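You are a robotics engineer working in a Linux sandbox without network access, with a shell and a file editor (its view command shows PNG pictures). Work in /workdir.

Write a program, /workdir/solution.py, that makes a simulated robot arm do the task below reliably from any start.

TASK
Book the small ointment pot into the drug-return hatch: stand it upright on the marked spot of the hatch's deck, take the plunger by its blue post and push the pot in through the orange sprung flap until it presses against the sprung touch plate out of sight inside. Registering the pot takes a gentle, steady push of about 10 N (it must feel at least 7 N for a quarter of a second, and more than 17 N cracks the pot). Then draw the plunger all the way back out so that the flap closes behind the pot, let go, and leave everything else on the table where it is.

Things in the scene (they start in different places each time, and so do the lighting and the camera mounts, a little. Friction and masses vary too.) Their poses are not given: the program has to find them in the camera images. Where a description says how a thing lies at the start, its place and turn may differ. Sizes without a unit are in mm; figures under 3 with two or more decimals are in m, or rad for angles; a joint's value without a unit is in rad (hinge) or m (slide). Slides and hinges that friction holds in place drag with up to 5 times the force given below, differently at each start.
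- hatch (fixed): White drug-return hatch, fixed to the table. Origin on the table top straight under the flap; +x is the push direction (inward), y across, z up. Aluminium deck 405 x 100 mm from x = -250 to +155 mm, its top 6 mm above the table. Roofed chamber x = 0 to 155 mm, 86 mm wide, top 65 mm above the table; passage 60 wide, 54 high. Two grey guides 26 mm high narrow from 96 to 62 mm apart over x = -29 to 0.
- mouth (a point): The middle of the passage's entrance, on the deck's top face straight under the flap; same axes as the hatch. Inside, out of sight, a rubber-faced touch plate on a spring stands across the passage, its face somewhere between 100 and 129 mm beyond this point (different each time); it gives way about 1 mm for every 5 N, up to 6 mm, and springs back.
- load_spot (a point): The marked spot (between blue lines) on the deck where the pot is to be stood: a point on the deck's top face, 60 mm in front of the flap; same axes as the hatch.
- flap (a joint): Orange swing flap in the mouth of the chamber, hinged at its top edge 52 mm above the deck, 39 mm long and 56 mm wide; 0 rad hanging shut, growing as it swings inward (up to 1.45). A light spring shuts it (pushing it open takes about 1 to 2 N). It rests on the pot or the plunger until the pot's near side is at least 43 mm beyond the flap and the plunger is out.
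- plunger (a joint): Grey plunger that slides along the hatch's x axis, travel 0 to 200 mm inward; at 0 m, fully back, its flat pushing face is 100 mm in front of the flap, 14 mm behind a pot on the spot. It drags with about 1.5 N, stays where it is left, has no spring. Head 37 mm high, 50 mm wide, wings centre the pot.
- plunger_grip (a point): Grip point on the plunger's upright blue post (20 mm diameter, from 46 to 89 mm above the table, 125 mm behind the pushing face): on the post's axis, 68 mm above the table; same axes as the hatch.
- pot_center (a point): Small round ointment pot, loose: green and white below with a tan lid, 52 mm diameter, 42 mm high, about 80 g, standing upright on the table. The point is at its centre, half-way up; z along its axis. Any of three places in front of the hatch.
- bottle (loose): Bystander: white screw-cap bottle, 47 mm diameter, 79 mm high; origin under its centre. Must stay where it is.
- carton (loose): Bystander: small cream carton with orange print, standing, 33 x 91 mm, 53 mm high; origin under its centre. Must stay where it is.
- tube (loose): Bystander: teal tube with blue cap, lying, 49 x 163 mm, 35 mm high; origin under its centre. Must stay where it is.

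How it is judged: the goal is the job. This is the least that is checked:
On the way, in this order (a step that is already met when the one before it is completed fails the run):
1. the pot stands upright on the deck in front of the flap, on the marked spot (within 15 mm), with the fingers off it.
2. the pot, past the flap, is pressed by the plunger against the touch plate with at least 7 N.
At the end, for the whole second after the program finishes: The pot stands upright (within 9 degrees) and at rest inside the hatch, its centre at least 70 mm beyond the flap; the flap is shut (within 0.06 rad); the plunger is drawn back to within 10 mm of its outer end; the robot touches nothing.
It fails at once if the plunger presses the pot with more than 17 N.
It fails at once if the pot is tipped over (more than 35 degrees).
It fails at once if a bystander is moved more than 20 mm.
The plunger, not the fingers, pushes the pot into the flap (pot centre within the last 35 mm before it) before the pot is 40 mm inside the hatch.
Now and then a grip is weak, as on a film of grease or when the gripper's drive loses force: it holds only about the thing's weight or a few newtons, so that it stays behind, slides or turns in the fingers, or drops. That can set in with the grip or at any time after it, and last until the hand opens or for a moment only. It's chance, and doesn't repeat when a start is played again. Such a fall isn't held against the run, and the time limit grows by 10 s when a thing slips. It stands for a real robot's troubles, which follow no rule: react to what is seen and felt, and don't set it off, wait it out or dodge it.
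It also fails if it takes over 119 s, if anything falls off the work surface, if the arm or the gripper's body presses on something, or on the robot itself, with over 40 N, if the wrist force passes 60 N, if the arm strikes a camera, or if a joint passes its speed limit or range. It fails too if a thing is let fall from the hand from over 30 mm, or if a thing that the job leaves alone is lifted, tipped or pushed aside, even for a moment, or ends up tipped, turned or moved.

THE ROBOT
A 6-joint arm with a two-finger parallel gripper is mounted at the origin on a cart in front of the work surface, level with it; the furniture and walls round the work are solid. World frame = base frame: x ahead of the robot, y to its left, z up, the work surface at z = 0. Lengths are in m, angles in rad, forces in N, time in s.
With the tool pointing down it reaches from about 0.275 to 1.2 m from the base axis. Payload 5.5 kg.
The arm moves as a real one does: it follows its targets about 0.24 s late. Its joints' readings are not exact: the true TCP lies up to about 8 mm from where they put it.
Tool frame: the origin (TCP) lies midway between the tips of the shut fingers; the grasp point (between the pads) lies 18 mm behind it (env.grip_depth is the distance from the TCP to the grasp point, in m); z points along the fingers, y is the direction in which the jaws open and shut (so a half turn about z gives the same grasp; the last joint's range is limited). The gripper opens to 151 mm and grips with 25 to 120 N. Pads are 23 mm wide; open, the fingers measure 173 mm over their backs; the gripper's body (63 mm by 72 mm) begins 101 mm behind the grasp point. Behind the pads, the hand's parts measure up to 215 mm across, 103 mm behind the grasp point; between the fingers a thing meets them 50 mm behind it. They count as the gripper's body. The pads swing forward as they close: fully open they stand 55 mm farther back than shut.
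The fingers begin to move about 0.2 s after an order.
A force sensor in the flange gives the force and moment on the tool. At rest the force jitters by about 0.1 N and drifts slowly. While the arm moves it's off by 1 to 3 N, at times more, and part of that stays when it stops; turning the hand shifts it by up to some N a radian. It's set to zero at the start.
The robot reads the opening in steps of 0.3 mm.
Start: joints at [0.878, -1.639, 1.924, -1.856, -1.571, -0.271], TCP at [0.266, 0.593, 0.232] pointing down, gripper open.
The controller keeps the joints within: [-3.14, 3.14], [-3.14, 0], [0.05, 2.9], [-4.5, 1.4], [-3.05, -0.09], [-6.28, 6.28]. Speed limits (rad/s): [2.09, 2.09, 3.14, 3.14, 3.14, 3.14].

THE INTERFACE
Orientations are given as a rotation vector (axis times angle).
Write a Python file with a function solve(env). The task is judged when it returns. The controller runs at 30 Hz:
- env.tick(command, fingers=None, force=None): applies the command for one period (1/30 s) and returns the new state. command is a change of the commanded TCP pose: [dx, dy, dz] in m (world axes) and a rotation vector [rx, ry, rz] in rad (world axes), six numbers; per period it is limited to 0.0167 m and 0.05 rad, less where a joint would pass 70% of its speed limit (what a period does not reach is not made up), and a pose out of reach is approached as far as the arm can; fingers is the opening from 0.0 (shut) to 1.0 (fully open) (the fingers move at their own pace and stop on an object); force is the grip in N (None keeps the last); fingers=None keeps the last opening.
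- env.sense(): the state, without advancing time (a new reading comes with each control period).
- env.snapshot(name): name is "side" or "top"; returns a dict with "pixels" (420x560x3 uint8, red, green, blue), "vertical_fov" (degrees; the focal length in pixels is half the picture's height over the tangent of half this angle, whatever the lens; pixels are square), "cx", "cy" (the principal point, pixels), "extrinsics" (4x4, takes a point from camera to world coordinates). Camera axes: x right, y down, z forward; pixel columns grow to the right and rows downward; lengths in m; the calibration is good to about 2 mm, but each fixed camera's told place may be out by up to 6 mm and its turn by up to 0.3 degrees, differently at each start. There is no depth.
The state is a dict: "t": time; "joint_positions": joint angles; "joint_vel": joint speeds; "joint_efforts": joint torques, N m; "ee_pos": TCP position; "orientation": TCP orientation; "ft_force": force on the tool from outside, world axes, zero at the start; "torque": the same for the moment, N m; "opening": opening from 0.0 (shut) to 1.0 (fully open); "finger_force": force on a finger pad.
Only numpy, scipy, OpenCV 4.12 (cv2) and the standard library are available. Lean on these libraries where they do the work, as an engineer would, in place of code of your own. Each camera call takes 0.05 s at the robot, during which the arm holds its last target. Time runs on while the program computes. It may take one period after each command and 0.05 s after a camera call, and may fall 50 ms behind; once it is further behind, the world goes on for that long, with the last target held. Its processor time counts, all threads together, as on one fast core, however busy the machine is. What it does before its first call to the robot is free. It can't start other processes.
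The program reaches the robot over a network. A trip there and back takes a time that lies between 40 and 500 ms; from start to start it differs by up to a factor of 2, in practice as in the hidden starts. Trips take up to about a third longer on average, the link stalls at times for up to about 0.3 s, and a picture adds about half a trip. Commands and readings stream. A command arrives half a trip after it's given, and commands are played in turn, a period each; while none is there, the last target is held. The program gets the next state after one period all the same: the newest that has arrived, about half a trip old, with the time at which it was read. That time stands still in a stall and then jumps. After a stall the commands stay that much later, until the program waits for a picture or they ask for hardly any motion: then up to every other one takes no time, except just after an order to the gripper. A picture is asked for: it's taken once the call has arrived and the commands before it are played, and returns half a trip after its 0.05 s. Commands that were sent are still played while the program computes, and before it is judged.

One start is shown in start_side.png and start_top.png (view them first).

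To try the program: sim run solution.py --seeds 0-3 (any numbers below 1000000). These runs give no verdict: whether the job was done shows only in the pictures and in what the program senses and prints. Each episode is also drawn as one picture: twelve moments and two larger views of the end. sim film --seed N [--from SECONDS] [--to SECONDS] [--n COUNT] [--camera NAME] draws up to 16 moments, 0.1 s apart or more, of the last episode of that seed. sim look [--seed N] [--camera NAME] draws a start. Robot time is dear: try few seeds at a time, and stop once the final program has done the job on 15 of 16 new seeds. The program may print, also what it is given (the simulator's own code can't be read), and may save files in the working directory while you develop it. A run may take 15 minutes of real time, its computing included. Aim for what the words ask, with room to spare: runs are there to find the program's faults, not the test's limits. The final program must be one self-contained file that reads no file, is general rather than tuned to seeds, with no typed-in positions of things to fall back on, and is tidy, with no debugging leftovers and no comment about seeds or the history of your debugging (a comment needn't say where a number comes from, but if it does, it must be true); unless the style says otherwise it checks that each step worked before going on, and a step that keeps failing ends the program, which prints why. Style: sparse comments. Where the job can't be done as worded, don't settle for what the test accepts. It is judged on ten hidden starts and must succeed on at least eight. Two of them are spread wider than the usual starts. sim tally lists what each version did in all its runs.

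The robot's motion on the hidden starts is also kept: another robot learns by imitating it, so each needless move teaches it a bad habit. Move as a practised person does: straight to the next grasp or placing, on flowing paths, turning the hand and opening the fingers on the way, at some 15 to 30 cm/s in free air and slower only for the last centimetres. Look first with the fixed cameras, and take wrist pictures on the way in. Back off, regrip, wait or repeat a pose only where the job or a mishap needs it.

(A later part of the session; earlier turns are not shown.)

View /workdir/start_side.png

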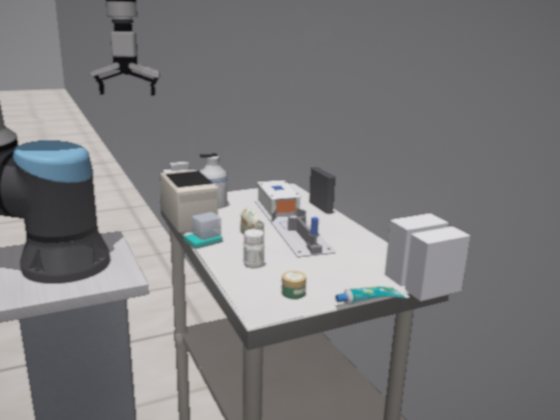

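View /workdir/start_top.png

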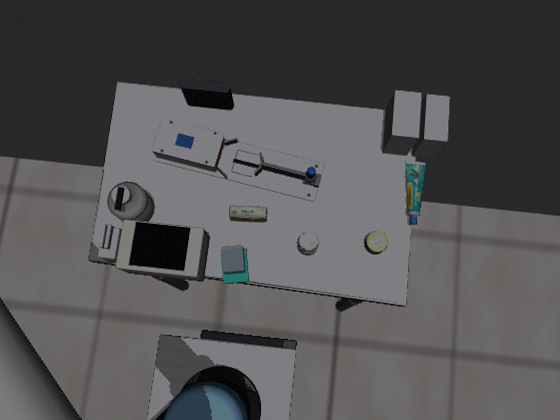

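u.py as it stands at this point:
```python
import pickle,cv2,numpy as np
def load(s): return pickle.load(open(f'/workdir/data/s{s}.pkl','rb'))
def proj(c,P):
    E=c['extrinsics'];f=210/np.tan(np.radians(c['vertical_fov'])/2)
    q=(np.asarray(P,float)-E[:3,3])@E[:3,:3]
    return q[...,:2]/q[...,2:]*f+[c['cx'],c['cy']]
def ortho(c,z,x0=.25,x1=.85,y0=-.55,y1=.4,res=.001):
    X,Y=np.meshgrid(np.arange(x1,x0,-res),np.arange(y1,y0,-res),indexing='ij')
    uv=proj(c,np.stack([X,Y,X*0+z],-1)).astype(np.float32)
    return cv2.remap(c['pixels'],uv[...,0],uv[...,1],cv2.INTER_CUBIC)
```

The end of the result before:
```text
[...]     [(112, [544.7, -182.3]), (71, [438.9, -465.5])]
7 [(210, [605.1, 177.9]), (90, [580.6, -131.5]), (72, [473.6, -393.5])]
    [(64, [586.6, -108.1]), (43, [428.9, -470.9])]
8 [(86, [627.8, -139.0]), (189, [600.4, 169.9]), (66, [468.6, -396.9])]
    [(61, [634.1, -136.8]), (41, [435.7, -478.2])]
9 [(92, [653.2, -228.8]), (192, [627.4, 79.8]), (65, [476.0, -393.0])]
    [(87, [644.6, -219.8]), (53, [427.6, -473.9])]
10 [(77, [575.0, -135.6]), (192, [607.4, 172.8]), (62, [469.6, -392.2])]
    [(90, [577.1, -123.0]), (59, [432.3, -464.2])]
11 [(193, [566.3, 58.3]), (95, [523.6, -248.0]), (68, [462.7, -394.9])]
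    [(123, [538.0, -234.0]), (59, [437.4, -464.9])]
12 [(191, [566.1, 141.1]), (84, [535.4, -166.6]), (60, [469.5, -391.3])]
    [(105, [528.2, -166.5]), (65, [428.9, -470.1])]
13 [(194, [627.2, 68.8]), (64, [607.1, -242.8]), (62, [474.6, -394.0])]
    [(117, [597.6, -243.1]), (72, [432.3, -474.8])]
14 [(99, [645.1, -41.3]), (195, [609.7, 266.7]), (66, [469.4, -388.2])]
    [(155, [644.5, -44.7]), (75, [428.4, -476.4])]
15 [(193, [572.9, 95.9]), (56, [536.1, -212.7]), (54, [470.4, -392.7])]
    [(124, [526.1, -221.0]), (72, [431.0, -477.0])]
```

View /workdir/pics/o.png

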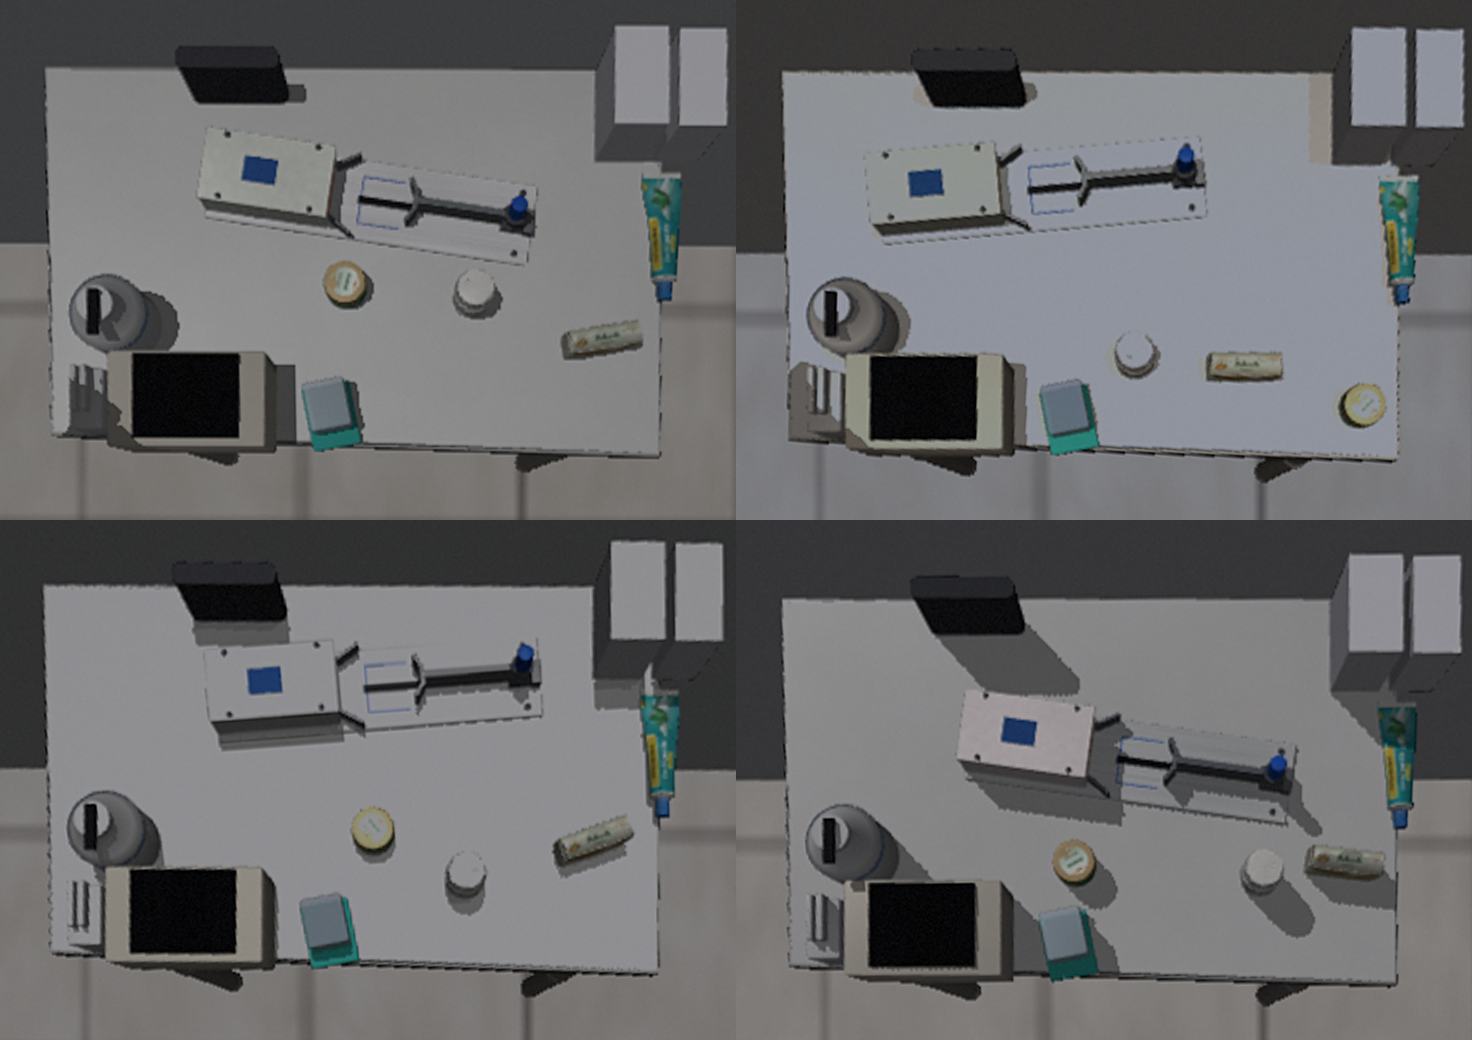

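```bash
cd /workdir; cat > vis.py <<'E'
import cv2, numpy as np
class View:
    def __init__(self, shot):
        self.rgb = shot["pixels"].astype(np.float32)
        self.f = self.rgb.shape[0] / 2 / np.tan(np.radians(shot["vertical_fov"]) / 2)
        self.c = np.array([shot["cx"], shot["cy"]])
        E = np.asarray(shot["extrinsics"])
        self.R, self.eye = E[:3, :3], E[:3, 3]
    def project(self, P):
        q = (np.asarray(P) - self.eye) @ self.R
        return q[..., :2] / q[..., 2:] * self.f + self.c
    def ray(self, uv):
        return self.R @ np.append((np.asarray(uv) - self.c) / self.f, 1.0)
    def at_height(self, uv, z):
        d = self.ray(uv)
        return self.eye + d * (z - self.eye[2]) / d[2]
    def sample(self, img, P):
        uv = self.project(P).astype(np.float32)
        return cv2.remap(img, uv[..., 0], uv[..., 1], cv2.INTER_LINEAR, borderMode=cv2.BORDER_REPLICATE)
def yellow(v):
    r,g,b=cv2.split(v.rgb)
    return (0.7*r+0.3*g-b)/((r+g+b)/3+25)
def find_pot(v):
    res=.002
    X,Y=np.meshgrid(np.arange(.2,.8,res),np.arange(-.55,.45,res),indexing='ij')
    G=np.dstack([X,Y,X*0+.034])
    y=v.sample(yellow(v),G)
    y=np.clip(y-np.median(y),0,.25)
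    sc=[]
    def sh(a,r): 
        d=np.round(np.array([np.cos(a),np.sin(a)])*r/res).astype(int); return np.roll(y,-d,(0,1))
    sc=np.array([np.maximum(sh(a,.020),sh(a,.023))-sh(a,.032) for a in np.arange(16)*np.pi/8])
    sc=np.sort(sc,0)[:10].mean(0)
    sc=cv2.GaussianBlur(sc,(0,0),1)
    i=np.unravel_index(sc.argmax(),sc.shape)
    s2=sc.copy(); s2[i[0]-15:i[0]+15,i[1]-15:i[1]+15]=0
    return G[i],sc[i],s2.max()
def blues(v):
    p=v.rgb
    b=(p[...,2]-p[...,0])/(p.sum(2)/3+10)
    m=(b>0.4)&(p[...,2]>1.2*p[...,1])
    n,l,st,ce=cv2.connectedComponentsWithStats(m.astype(np.uint8))
    return [(st[i,4],v.at_height(ce[i],.066)) for i in range(1,n) if 25<st[i,4]<400]
def find_hatch(v):
    B=blues(v)
    _,l,p=min(((abs(np.linalg.norm(p-q)-.31)+abs(a-195)*1e-4,p,q) for a,p in B for b,q in B if a>b),key=lambda t:t[0])
    return p,(l-p)/np.linalg.norm(l-p)
if __name__=='__main__':
    from u import load
    for s in range(16):
        v=View(load(s)['top']);print(s,find_pot(v),find_hatch(v))
E
python3 vis.py
cat > probe_body.py <<'E'
import pickle
from scipy.spatial.transform import Rotation as Rot
def solve(env):
    s=env.sense(); L=[]; pics=[]
    st={'p':s['ee_pos'].copy(),'yaw':None}
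    R=Rot.from_rotvec(s['orientation']).as_matrix(); st['yaw']=np.arctan2(R[1,1],R[0,1])
    def step(p,yaw,f=None):
        s=env.tick(np.r_[p-st['p'],0,0,yaw-st['yaw']],fingers=f,force=30); st['p']=p.copy(); st['yaw']=yaw
        L.append((p.copy(),yaw,s))
    def go(p,yaw,T,f=None):
        p0,y0=st['p'].copy(),st['yaw']; n=int(T*30)
        for i in range(1,n+1):
            u=i/n;u=u*u*(3-2*u); step(p0+(np.array(p)-p0)*u,y0+(yaw-y0)*u,f)
    def wait(T,f=None):
        for i in range(int(T*30)): step(st['p'],st['yaw'],f)
    def look(tag):
        pics.append((tag,env.snapshot('top'),env.snapshot('side'),env.sense()))
    look('start')
    v=View(pics[0][1]); pot=find_pot(v)[0]; post,ax=find_hatch(v)
    spot=post+ax*.165; hy=np.arctan2(-ax[0],ax[1])
    go([pot[0],pot[1],.232],0,3,.6); go([pot[0],pot[1],.10],0,1); wait(1); look('pot100')
    go([pot[0],pot[1],.045],0,1); wait(1); look('pot45')
    go([pot[0],pot[1],.13],0,1);go([spot[0],spot[1],.13],hy,1.5); go([spot[0],spot[1],.07],hy,1);wait(1); look('spot')
    go([spot[0],spot[1],.14],hy,.7)
    go([post[0],post[1],.12],hy-np.pi/2,1.6,.35);wait(1); look('post')
    go([post[0],post[1],.16],hy-np.pi/2,.6,0.);wait(1.5); look('shut')
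    k='%06d'%(abs(pics[0][1]['extrinsics'][0,3])*1e7%1e6)
    pickle.dump((L,pics,pot,post,ax),open('/workdir/data/p%s.pkl'%k,'wb'));print(k)
E
(sed '/^if __name__/,$d' vis.py; cat probe_body.py) > probe.py; time sim run probe.py --seeds 2-4
```

```text
0 (array([ 0.49 , -0.012,  0.034]), np.float32(0.23801844), np.float32(0.026186626)) (array([ 0.57151278, -0.22035779,  0.066     ]), array([0.14632762, 0.98923618, 0.        ]))
1 (array([ 0.48 , -0.326,  0.034]), np.float32(0.22909985), np.float32(0.023726515)) (array([ 0.62070198, -0.12912783,  0.066     ]), array([-0.1334032 ,  0.99106185,  0.        ]))
2 (array([ 0.338, -0.278,  0.034]), np.float32(0.24155626), np.float32(0.026147544)) (array([ 0.59003947, -0.19412025,  0.066     ]), array([0.12298613, 0.99240839, 0.        ]))
3 (array([ 0.324, -0.296,  0.034]), np.float32(0.2400324), np.float32(0.025701633)) (array([ 0.6339024 , -0.12947687,  0.066     ]), array([-0.02977627,  0.99955659,  0.        ]))
4 (array([ 0.42 , -0.18 ,  0.034]), np.float32(0.23778182), np.float32(0.027443916)) (array([ 0.56272588, -0.1896435 ,  0.066     ]), array([0.12883424, 0.99166614, 0.        ]))
5 (array([ 0.344, -0.356,  0.034]), np.float32(0.21204078), np.float32(0.033380203)) (array([ 0.5728454 , -0.06692586,  0.066     ]), array([0.06767035, 0.99770773, 0.        ]))
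6 (array([ 0.426, -0.272,  0.034]), np.float32(0.17855565), np.float32(0.014572925)) (array([ 0.54400635, -0.19260695,  0.066     ]), array([0.01761021, 0.99984493, 0.        ]))
7 (array([ 0.432, -0.23 ,  0.034]), np.float32(0.23236984), np.float32(0.028966751)) (array([ 0.58076276, -0.13143908,  0.066     ]), array([0.07812329, 0.99694371, 0.        ]))
8 (array([ 0.34 , -0.358,  0.034]), np.float32(0.21542555), np.float32(0.035910755)) (array([ 0.62804865, -0.13870729,  0.066     ]), array([-8.89737248e-02,  9.96033973e-01,  7.16869658e-16]))
9 (array([ 0.458, -0.048,  0.034]), np.float32(0.22203949), np.float32(0.03590518)) (array([ 0.65312586, -0.22895989,  0.066     ]), array([-0.08248392,  0.9965924 ,  0.        ]))
10 (array([ 0.388, -0.27 ,  0.034]), np.float32(0.23899938), np.float32(0.022924408)) (array([ 0.5748914 , -0.13520868,  0.066     ]), array([0.10519584, 0.99445152, 0.        ]))
11 (array([ 0.418, -0.004,  0.034]), np.float32(0.23917854), np.float32(0.024224756)) (array([ 0.52353257, -0.24800481,  0.066     ]), array([0.13883747, 0.99031518, 0.        ]))
12 (array([ 0.48 , -0.248,  0.034]), np.float32(0.23149358), np.float32(0.028778862)) (array([ 0.53544153, -0.16661825,  0.066     ]), array([0.0985244 , 0.99513464, 0.        ]))
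13 (array([ 0.434, -0.136,  0.034]), np.float32(0.23979595), np.float32(0.021408182)) (array([ 0.60585025, -0.24218237,  0.066     ]), array([0.06721138, 0.99773876, 0.        ]))
14 (array([ 0.488, -0.206,  0.034]), np.float32(0.2337489), np.float32(0.025228979)) (array([ 0.64490534, -0.04113825,  0.066     ]), array([-0.11390895,  0.99349119,  0.        ]))
15 (array([ 0.368, -0.24 ,  0.034]), np.float32(0.1593013), np.float32(0.023510862)) (array([ 0.53607729, -0.21274207,  0.066     ]), array([0.11838318, 0.99296799, 0.        ]))
seed 2: ran (25.01 s)
  peaks (forces smoothed over 0.04 s; joint_speed as a share of its limit): {'wrist_N': 1.37, 'joint_speed': 0.69}
  printed:
    890362
seed 3: ran (23.57 s)
  peaks (forces smoothed over 0.04 s; joint_speed as a share of its limit): {'wrist_N': 1.67, 'joint_speed': 0.69}
  printed:
    042865
seed 4: ran (25.56 s, 0.06 s of it while the program computed)
  peaks (forces smoothed over 0.04 s; joint_speed as a share of its limit): {'wrist_N': 1.62, 'joint_speed': 0.51}
  printed:
    049544
seed 2 drawn, picture: /workdir/pics/film_23_2.png
seed 3 drawn, picture: /workdir/pics/film_23_3.png
seed 4 drawn, picture: /workdir/pics/film_23_4.png
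3 run

real	0m36.240s
user	0m0.040s
sys	0m0.004s
```

```bash
cd /workdir; cat > v1.py <<'E'
from u import *
rows={'top':[],'side':[]}
for k in ('890362','042865','049544'):
    L,pics,pot,post,ax=pickle.load(open(f'data/p{k}.pkl','rb'))
    for ci,cn in ((1,'top'),(2,'side')):
        r=[]
        for p in pics[1:]:
            c=p[ci];uv=proj(c,p[3]['ee_pos']+[0,0,.05]);
            im=cv2.getRectSubPix(c['pixels'],(130,130),tuple(np.round(uv)+.5))
            im=cv2.resize(im,None,fx=3,fy=3,interpolation=cv2.INTER_CUBIC)
            t=(proj(c,p[3]['ee_pos'])-np.round(uv)+64.5)*3
            cv2.circle(im,tuple(int(x) for x in t),2,(255,0,0),-1)
            r.append(cv2.convertScaleAbs(im[...,::-1],alpha=1.4))
        rows[cn].append(np.hstack(r))
for cn in rows: cv2.imwrite(f'pics/h_{cn}.png',np.vstack(rows[cn]))
np.set_printoptions(precision=2,suppress=True,linewidth=200)
for p,y,s in L[::8]: print('%.2f'%s['t'],p*1000,(s['ee_pos']-p)*1000,s['ft_force'],s['torque'],'%.3f'%s['opening'],s['finger_force'])
E
python3 v1.py
```

View /workdir/pics/h_top.png

View /workdir/pics/h_side.png

View /workdir/pics/film_23_2.png

```text
1.23 [266.18 592.76 232.01] [-0.05  0.28 -0.  ] [0.14 0.12 0.2 ] [ 0.  0. -0.] 1.000 0.0
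1.41 [270.43 571.4  232.01] [-4.31 21.65  0.01] [0.08 0.14 0.05] [ 0.   -0.01 -0.01] 1.000 0.0
1.76 [280.52 520.72 232.01] [-14.05  70.72   0.01] [ 0.34  0.16 -0.42] [ 0.1   0.03 -0.  ] 0.975 0.0
2.02 [295.15 447.23 232.01] [-24.78 124.86  -0.01] [-0.2   1.16  0.24] [ 0.14  0.02 -0.  ] 0.716 0.0
2.27 [313.01 357.46 232.01] [-34.88 177.42   0.26] [-0.21  0.63 -0.42] [ 0.13  0.03 -0.  ] 0.599 0.0
2.46 [332.83 257.92 232.  ] [-47.39 241.     0.35] [0.44 0.74 0.71] [0.16 0.03 0.  ] 0.599 0.0
2.77 [353.29 155.12 232.  ] [-50.34 260.8    0.77] [-0.65  0.41  0.74] [ 0.08 -0.01  0.  ] 0.599 0.0
3.06 [373.11  55.58 232.  ] [-49.55 261.56   0.94] [ 1.18 -0.13 -1.09] [ 0.03 -0.04  0.01] 0.599 0.0
3.28 [390.98 -34.19 232.  ] [-50.08 266.57   0.72] [1.78 0.49 0.74] [-0.   -0.03  0.  ] 0.599 0.0
3.62 [ 405.6  -107.68  232.  ] [-39.42 214.09   0.23] [ 1.37  1.19 -0.4 ] [-0.05 -0.06  0.01] 0.599 0.0
3.88 [ 415.69 -158.35  232.  ] [-31.14 170.56   0.11] [-0.27 -0.63 -1.52] [-0.09 -0.07  0.01] 0.599 0.0
3.97 [ 419.94 -179.72  232.  ] [-30.2  164.72   0.13] [ 0.92 -2.09 -1.17] [-0.12 -0.08  0.01] 0.599 0.0
4.33 [ 420.   -180.    213.79] [-11.95  66.64  18.42] [ 1.38 -1.72 -1.21] [-0.21 -0.1   0.01] 0.599 0.0
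4.67 [ 420. -180.  166.] [-3.44 18.85 66.08] [ 1.67 -0.42 -0.46] [-0.14 -0.08  0.  ] 0.599 0.0
4.92 [ 420.   -180.    118.21] [ -0.45   2.87 112.65] [ 1.74 -0.25  0.85] [-0.12 -0.08  0.02] 0.599 0.0
5.19 [ 420. -180.  100.] [  0.27  -0.05 107.37] [ 0.98 -0.85  0.54] [-0.08 -0.08  0.01] 0.599 0.0
5.38 [ 420. -180.  100.] [ 0.45 -0.4  75.13] [ 0.33 -0.69  0.18] [-0.08 -0.06  0.01] 0.599 0.0
5.73 [ 420. -180.  100.] [ 0.16 -0.17 16.92] [ 1.97 -1.15 -0.08] [-0.07 -0.06  0.  ] 0.599 0.0
6.01 [ 420. -180.  100.] [-0.05  0.05  1.77] [ 1.26 -1.01 -0.42] [-0.07 -0.06  0.01] 0.599 0.0
7.46 [ 420.   -180.     98.46] [0.   0.   1.54] [ 1.45 -0.93  0.31] [-0.08 -0.07  0.02] 0.599 0.0
7.73 [ 420.   -180.     83.24] [ 0.   -0.   16.76] [ 1.39 -0.97  0.29] [-0.08 -0.08  0.  ] 0.599 0.0
7.98 [ 420.   -180.     61.76] [ 0.06 -0.05 36.93] [ 1.37 -0.2   0.46] [-0.07 -0.06  0.  ] 0.599 0.0
8.22 [ 420.   -180.     46.54] [ 0.07 -0.06 44.59] [ 1.69 -0.35  0.66] [-0.06 -0.08  0.01] 0.599 0.0
8.47 [ 420. -180.   45.] [ 0.12 -0.12 31.13] [ 0.42 -0.12  0.47] [-0.07 -0.06  0.  ] 0.599 0.0
8.78 [ 420. -180.   45.] [ 0.02 -0.02  8.79] [ 1.5  -0.34  0.45] [-0.09 -0.06  0.  ] 0.599 0.0
9.01 [ 420. -180.   45.] [-0.05  0.05  1.53] [ 1.11 -0.91 -0.18] [-0.06 -0.06  0.  ] 0.599 0.0
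9.29 [ 420. -180.   45.] [-0.01  0.01  0.12] [ 1.19 -0.73  0.46] [-0.08 -0.07  0.  ] 0.599 0.0
10.76 [ 420.   -180.     56.72] [  0.     0.   -11.72] [ 1.28 -0.77  0.61] [-0.09 -0.06  0.01] 0.599 0.0
11.05 [ 420.  -180.    87.5] [ -0.01   0.02 -42.43] [ 1.09 -0.64  0.39] [-0.08 -0.06  0.01] 0.599 0.0
11.29 [ 420.   -180.    118.28] [ -0.07   0.07 -66.32] [ 1.03 -0.63 -0.87] [-0.07 -0.06 -0.  ] 0.599 0.0
11.55 [ 420.24 -179.78  130.  ] [ -0.16  -0.31 -55.24] [ 1.15 -0.32 -0.81] [-0.07 -0.07  0.  ] 0.599 0.0
11.84 [ 437.05 -163.99  130.  ] [-16.8  -16.26 -21.57] [ 0.98 -1.3   0.03] [-0.07 -0.06  0.01] 0.599 0.0
12.12 [ 472.53 -130.68  130.  ] [-51.94 -49.11  -3.15] [ 1.15 -1.09 -0.08] [-0.12 -0.01  0.01] 0.599 0.0
12.30 [515.6  -90.23 130.  ] [-89.22 -83.98  -0.64] [-0.09 -1.64 -0.4 ] [-0.16  0.04  0.01] 0.599 0.0
12.57 [555.22 -53.03 130.  ] [-103.84  -98.09    0.06] [ 0.14 -1.23 -0.12] [-0.12  0.02  0.  ] 0.599 0.0
12.92 [580.33 -29.45 130.  ] [-81.78 -77.79   0.25] [ 0.5  -1.22  0.21] [-0.09 -0.03 -0.  ] 0.599 0.0
13.13 [583.98 -26.02 127.08] [-52.08 -50.     3.24] [ 1.29 -0.94 -0.9 ] [-0.03 -0.09  0.  ] 0.599 0.0
13.42 [583.98 -26.02 108.88] [-16.68 -16.29  21.32] [1.11 0.78 0.13] [ 0.04 -0.14  0.  ] 0.599 0.0
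13.69 [583.98 -26.02  85.56] [-2.06 -2.13 43.75] [0.98 0.25 0.44] [ 0.   -0.1   0.01] 0.599 0.0
13.98 [583.98 -26.02  70.76] [-0.01 -0.21 45.81] [0.76 0.04 1.22] [-0.05 -0.06  0.01] 0.599 0.0
14.22 [583.98 -26.02  70.  ] [ 0.12 -0.07 27.84] [ 0.9  -0.32 -0.03] [-0.04 -0.06  0.01] 0.599 0.0
14.48 [583.98 -26.02  70.  ] [-0.02 -0.    8.16] [ 1.16 -0.77  0.68] [-0.04 -0.07  0.01] 0.599 0.0
14.74 [583.98 -26.02  70.  ] [-0.06  0.02  0.99] [ 0.67 -0.73 -0.05] [-0.05 -0.05  0.01] 0.599 0.0
15.06 [583.98 -26.02  70.  ] [-0.    0.    0.06] [ 0.82 -0.74  0.21] [-0.06 -0.07  0.02] 0.599 0.0
16.48 [583.98 -26.02  92.74] [  0.     0.   -22.73] [ 0.86 -0.93  0.3 ] [-0.06 -0.06  0.  ] 0.599 0.0
16.68 [583.98 -26.02 129.98] [ -0.     0.   -59.98] [ 1.11 -0.71  0.39] [-0.06 -0.06  0.01] 0.599 0.0
17.03 [583.74 -27.86 139.78] [  0.12   1.87 -55.13] [ 2.44 -0.3  -0.27] [-0.04 -0.05  0.  ] 0.599 0.0
17.29 [581.15 -47.86 137.33] [  3.18  21.72 -20.15] [ 0.26 -0.64  1.36] [-0.05 -0.06  0.01] 0.599 0.0
17.55 [576.63 -82.63 133.08] [ 7.59 56.21  2.96] [0.87 0.11 0.35] [ 0.01 -0.06  0.  ] 0.599 0.0
17.76 [ 571.37 -123.09  128.13] [11.9  90.61 10.48] [2.09 0.24 0.18] [ 0.06 -0.07  0.01] 0.418 0.0
18.07 [ 566.56 -160.14  123.61] [12.97 98.38 12.01] [0.86 0.15 0.45] [ 0.02 -0.04  0.01] 0.350 0.0
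18.36 [ 563.37 -184.69  120.61] [11.14 83.36 10.2 ] [-0.15  0.31 -1.82] [ 0.02 -0.03 -0.  ] 0.350 0.0
18.63 [ 562.73 -189.64  120.  ] [ 6.57 48.19  5.9 ] [-0.35  3.27  0.68] [ 0.01 -0.02 -0.02] 0.350 0.0
18.88 [ 562.73 -189.64  120.  ] [ 2.62 18.67  2.28] [-0.69  1.49  0.37] [-0.01 -0.02 -0.03] 0.350 0.0
19.17 [ 562.73 -189.64  120.  ] [0.36 2.51 0.3 ] [ 0.7   3.66 -0.1 ] [ 0.02 -0.04 -0.04] 0.350 0.0
19.41 [ 562.73 -189.64  120.  ] [0.04 0.3  0.03] [0.32 3.84 0.17] [ 0.07 -0.03 -0.04] 0.350 0.0
20.85 [ 562.73 -189.64  127.54] [ 0.    0.   -7.55] [0.37 4.28 0.2 ] [ 0.09 -0.03 -0.04] 0.350 0.0
21.14 [ 562.73 -189.64  152.46] [ -0.    -0.   -32.44] [0.41 4.2  0.22] [ 0.09 -0.04 -0.05] 0.350 0.0
21.39 [ 562.73 -189.64  160.  ] [ -0.13   0.09 -34.72] [ 0.26  3.99 -0.58] [ 0.08 -0.04 -0.04] 0.202 0.0
21.67 [ 562.73 -189.64  160.  ] [  0.11  -0.08 -13.31] [0.5  4.16 0.26] [ 0.07 -0.06 -0.05] 0.000 0.0
21.90 [ 562.73 -189.64  160.  ] [ 0.15 -0.09 -2.15] [0.24 3.92 0.25] [ 0.08 -0.04 -0.04] 0.000 0.0
22.18 [ 562.73 -189.64  160.  ] [ 0.03 -0.01 -0.18] [ 0.63  3.76 -0.28] [ 0.08 -0.04 -0.04] 0.000 0.0
22.47 [ 562.73 -189.64  160.  ] [ 0.    0.   -0.01] [ 0.57  4.04 -0.08] [ 0.08 -0.04 -0.05] -0.000 0.0
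22.75 [ 562.73 -189.64  160.  ] [ 0. -0. -0.] [ 0.54  4.05 -0.17] [ 0.08 -0.05 -0.04] 0.000 0.0
```

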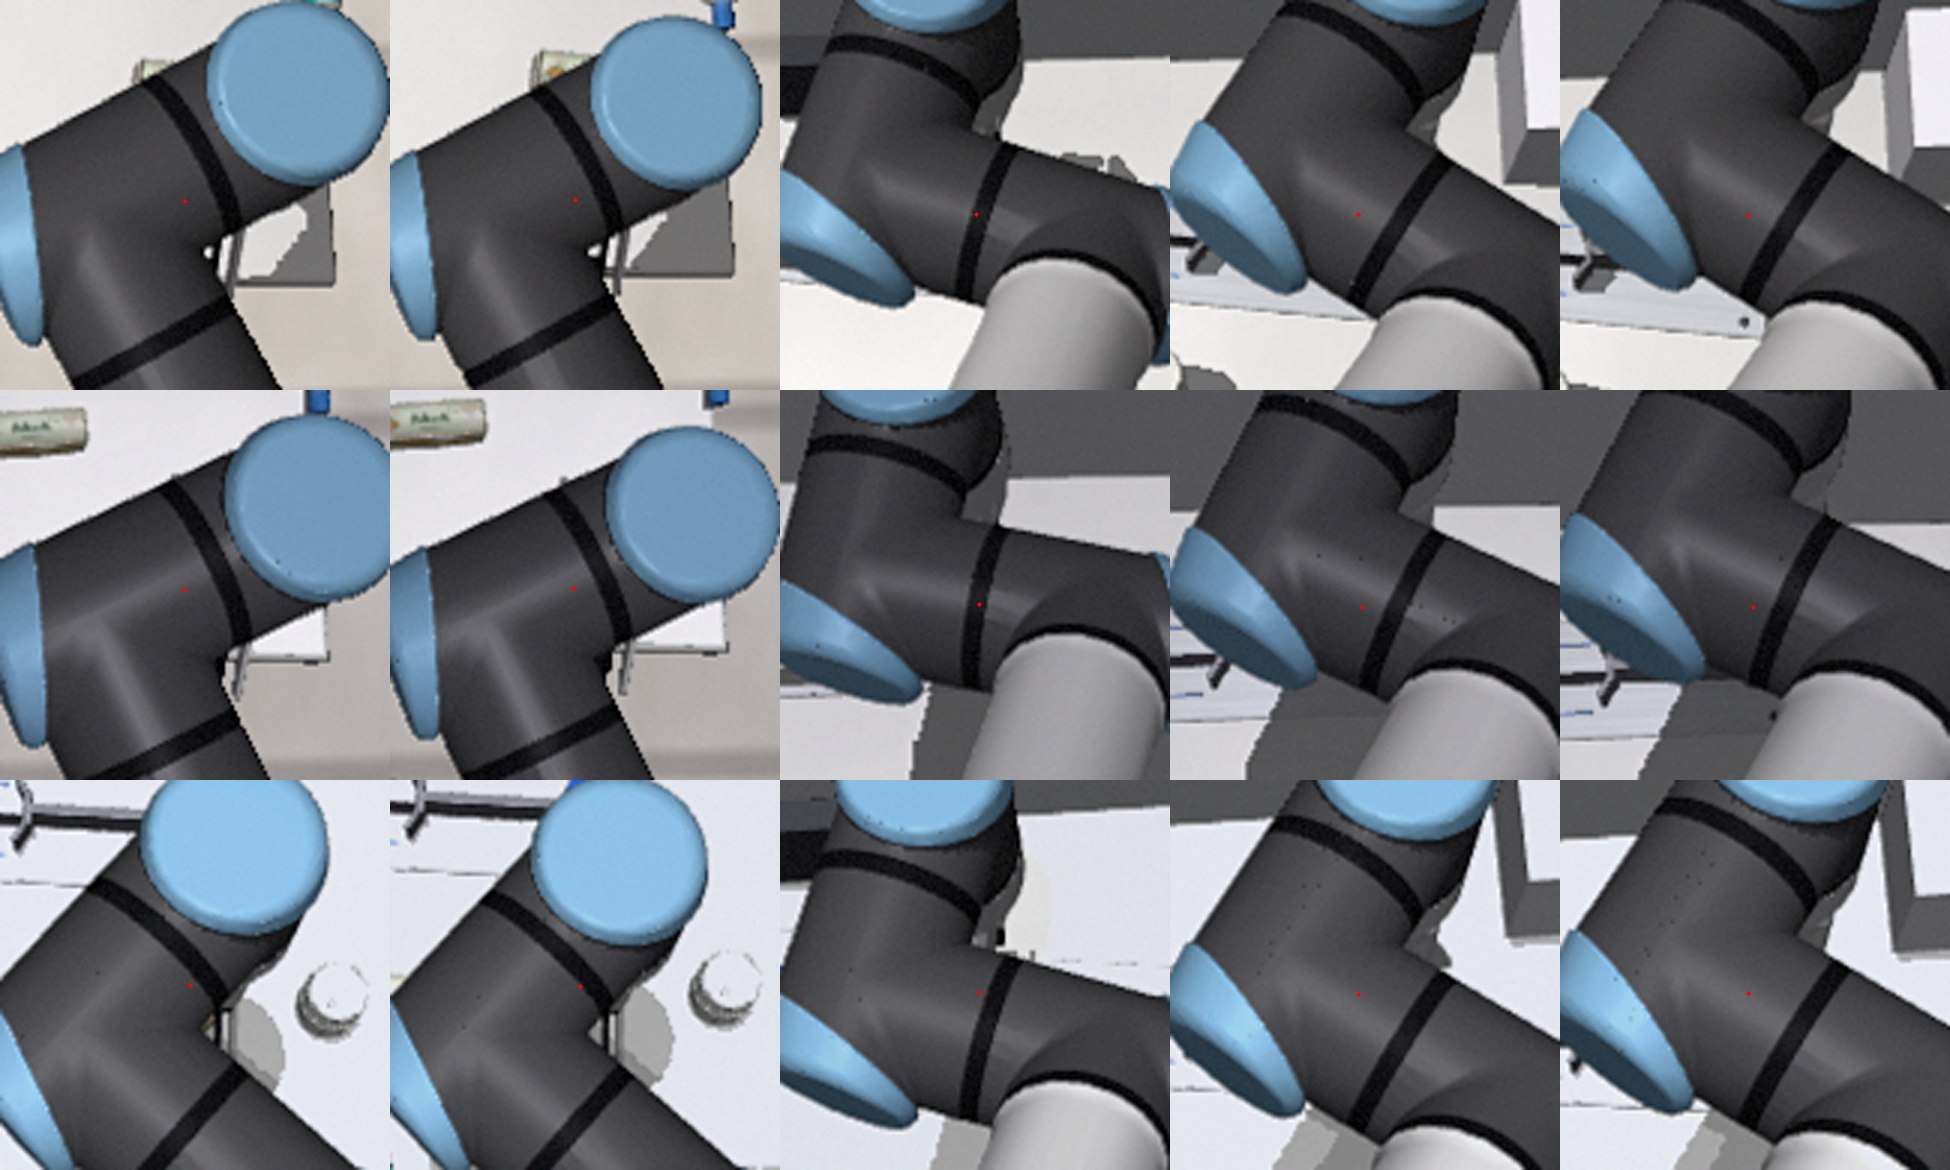

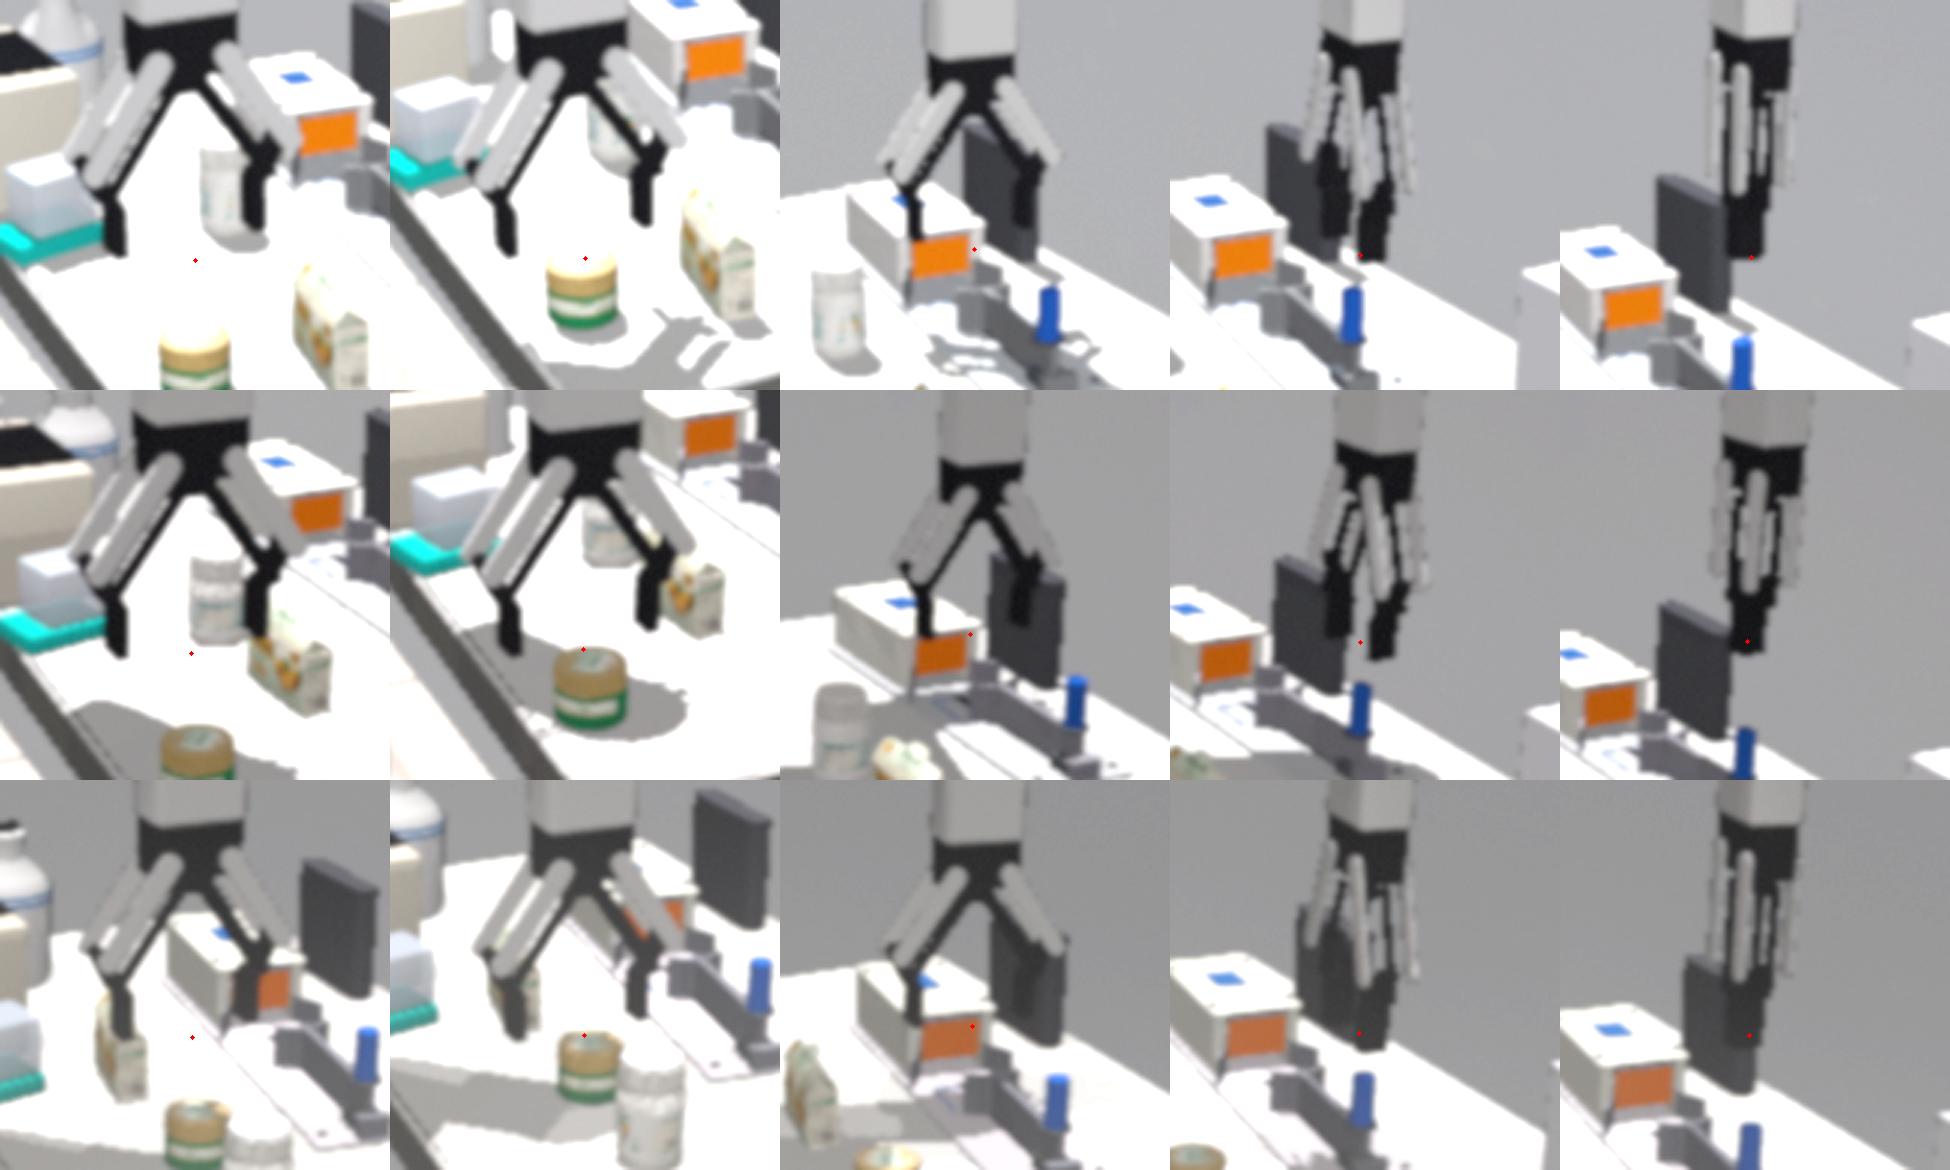

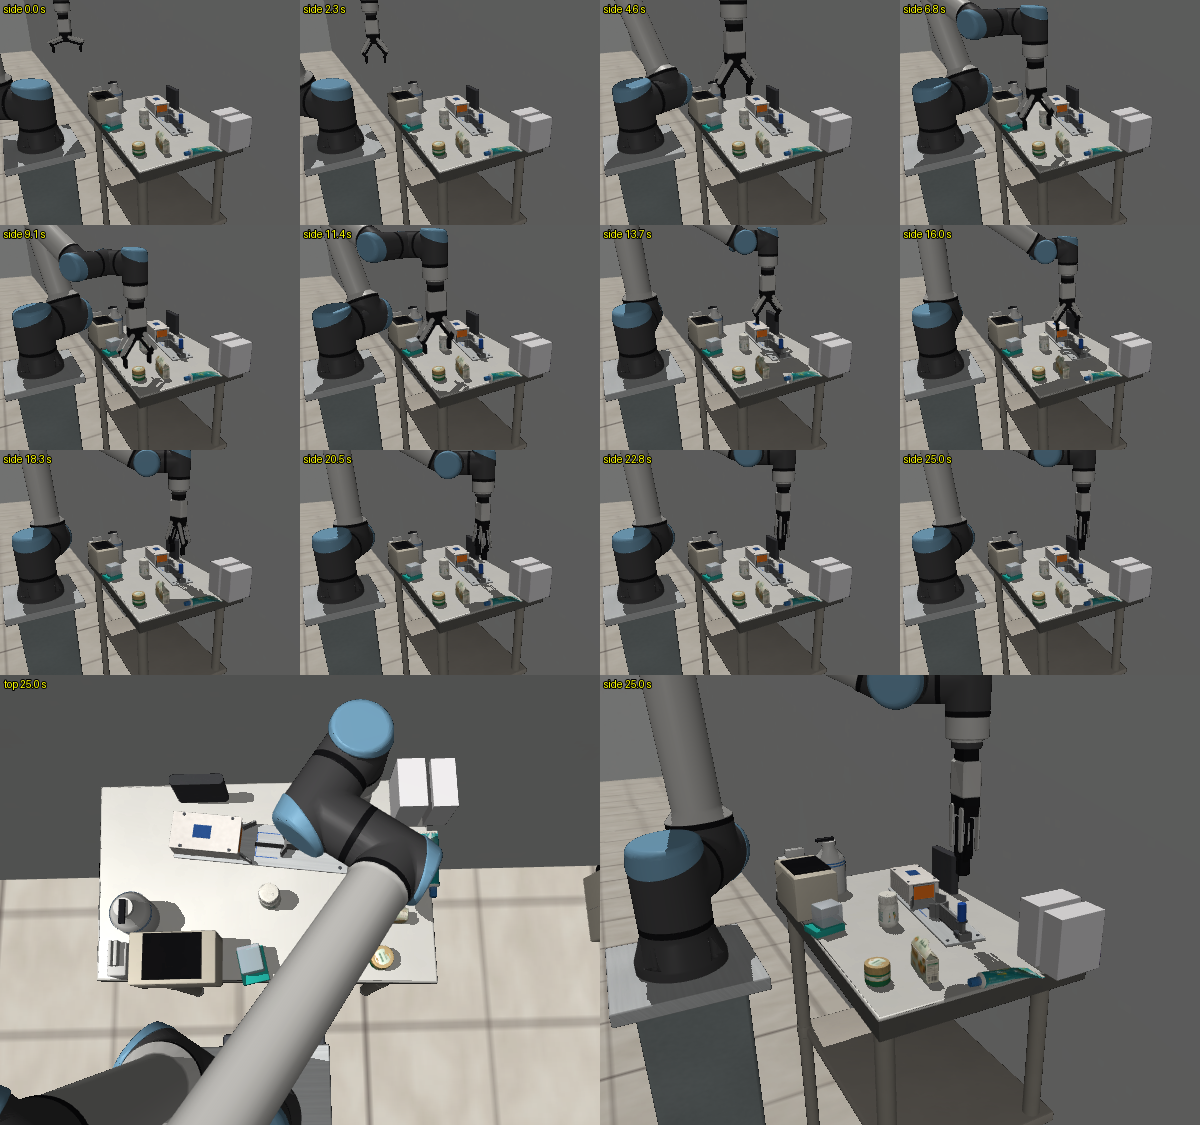

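```bash
cd /workdir; cat > k.py <<'E'
from u import *
from vis import View
from scipy.spatial.transform import Rotation as Rot
np.set_printoptions(precision=4,suppress=True,linewidth=200)
DH=[(0.1807,0,np.pi/2),(0,-0.6127,0),(0,-0.57155,0),(0.17415,0,np.pi/2),(0.11985,0,-np.pi/2),(0.11655,0,0)]
def fk(q):
    T=np.diag([-1.,-1,1,1])
    for t,(d,a,al) in zip(q,DH):
        c,s,ca,sa=np.cos(t),np.sin(t),np.cos(al),np.sin(al)
        T=T@np.array([[c,-s*ca,s*sa,a*c],[s,c*ca,-c*sa,a*s],[0,sa,ca,d],[0,0,0,1]])
    return T
for k in ('890362','042865','049544'):
    L,pics,pot,post,ax=pickle.load(open(f'data/p{k}.pkl','rb'))
    for p in pics:
        s=p[3];T=fk(s['joint_positions']);print(p[0],s['ee_pos']-T[:3,3],(Rot.from_matrix(T[:3,:3]).inv()*Rot.from_rotvec(s['orientation'])).as_rotvec(),end=' ')
        v=View(p[1]);r,g,b=cv2.split(v.rgb)
        m=((b-r)/(b+10)>.22)&(g>.6*b)&(b>g)
        n,l,st,ce=cv2.connectedComponentsWithStats(m.astype(np.uint8))
        uv=v.project(s['ee_pos']+[0,0,.5]); i=np.argmin(np.linalg.norm(ce-uv,axis=1)+1e3*(st[:,4]<500))
        d=v.ray(ce[i]); t=(s['ee_pos'][:2]-v.eye[:2])@d[:2]/(d[:2]@d[:2]); P=v.eye+d*t
        print(st[i,4],P-s['ee_pos'],np.sqrt(st[i,4]/np.pi)/v.f*t, v.rgb[int(ce[i,1]),int(ce[i,0])])
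L,pics,pot,post,ax=pickle.load(open(f'data/p890362.pkl','rb'))
r=[]
for p in (pics[0],pics[2],pics[4]):
    v=View(p[2]);P=p[3]['ee_pos'];d=P-v.eye;lat=np.array([d[1],-d[0],0]);lat/=np.linalg.norm(lat)
    A,B=np.meshgrid(np.arange(-.13,.13,.0004),np.arange(.4,-.04,-.0004))
    im=cv2.convertScaleAbs(v.sample(v.rgb,P+A[...,None]*lat+B[...,None]*[0,0,1])[...,::-1],alpha=1.4)
    for z in range(0,400,20):
        cv2.putText(im,str(z),(0,int((400-z)/.4)),0,.5,(0,0,255))
        for x in range(-120,121,20): cv2.circle(im,(int((x+130)/.4),int((400-z)/.4)),1+(x==0),(0,0,255),-1)
    r.append(im)
cv2.imwrite('pics/z.png',np.hstack(r))
E
python3 k.py; sim look --seed 2 --camera x
```

View /workdir/pics/z.png

```text
start [-0.0001 -0.0004 -0.2825] [-0.      0.     -1.5708] 1797 [-0.3634 -0.4829 -1.2189] 0.09258741582136837 [ 77. 104. 123.]
pot100 [-0.0003  0.0003 -0.2824] [ 0.     -0.     -1.5708] 3256 [0.0045 0.0041 0.4638] 0.04580035883437538 [ 84. 116. 137.]
pot45 [-0.0003  0.0003 -0.2823] [ 0.     -0.     -1.5708] 2657 [0.0012 0.0011 0.4428] 0.04504839597246871 [ 83. 115. 136.]
spot [-0.0003 -0.     -0.2823] [ 0.     -0.     -1.5708] 2324 [ 0.0005 -0.0029  0.4434] 0.043597678846621725 [ 86. 117. 139.]
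post [-0.0004  0.0001 -0.2823] [-0.      0.     -1.5708] 2580 [-0.0004 -0.0019  0.4433] 0.04330138021177713 [ 84. 115. 137.]
shut [-0.0004  0.0001 -0.2824] [-0.      0.     -1.5708] 2825 [-0.0004 -0.002   0.4435] 0.043287173767853564 [ 84. 115. 137.]
start [-0.0001 -0.0004 -0.2825] [ 0.      0.     -1.5708] 1622 [-0.334  -0.526  -0.8575] 0.07442216951666081 [26. 38. 46.]
pot100 [-0.0003  0.0004 -0.2824] [ 0.     -0.     -1.5708] 3090 [-0.0016 -0.001   0.4467] 0.0448866716821796 [ 82. 111. 136.]
pot45 [-0.0003  0.0003 -0.2823] [-0.     -0.     -1.5708] 2675 [-0.0025 -0.0016  0.444 ] 0.044587149454786215 [ 81. 110. 134.]
spot [-0.0003 -0.0001 -0.2823] [-0.     -0.     -1.5708] 2357 [ 0.0017 -0.0051  0.4316] 0.04412512154367759 [ 76. 105. 129.]
post [-0.0004  0.     -0.2823] [ 0.     -0.     -1.5708] 2589 [-0.0003 -0.0055  0.436 ] 0.04362569873406532 [ 77. 106. 131.]
shut [-0.0004  0.     -0.2824] [-0.      0.     -1.5708] 2621 [-0.0003 -0.0056  0.4311] 0.04218656749492931 [ 76. 104. 129.]
start [-0.0001 -0.0004 -0.2825] [ 0.      0.     -1.5708] 234075 [-0.0111 -0.6934  0.8818] 0.11191542953938413 [145. 147. 152.]
pot100 [-0.0004  0.0002 -0.2824] [-0.     -0.     -1.5708] 2966 [-0.0008 -0.0022  0.4046] 0.04583492438712645 [102. 140. 168.]
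pot45 [-0.0004  0.0002 -0.2823] [ 0.     -0.     -1.5708] 2646 [-0.0008 -0.002   0.402 ] 0.046095269073457866 [102. 139. 167.]
spot [-0.0004 -0.     -0.2823] [-0.      0.     -1.5708] 2520 [ 0.0003 -0.0014  0.4165] 0.044738180304177526 [100. 136. 164.]
post [-0.0004  0.0001 -0.2824] [ 0.     -0.     -1.5708] 2802 [-0.0009 -0.0033  0.4167] 0.04450120763823802 [101. 139. 167.]
shut [-0.0004  0.0001 -0.2824] [ 0.     -0.     -1.5708] 3066 [-0.0009 -0.0035  0.418 ] 0.04438631442605616 [101. 139. 167.]
refused: cameras: side, top
```

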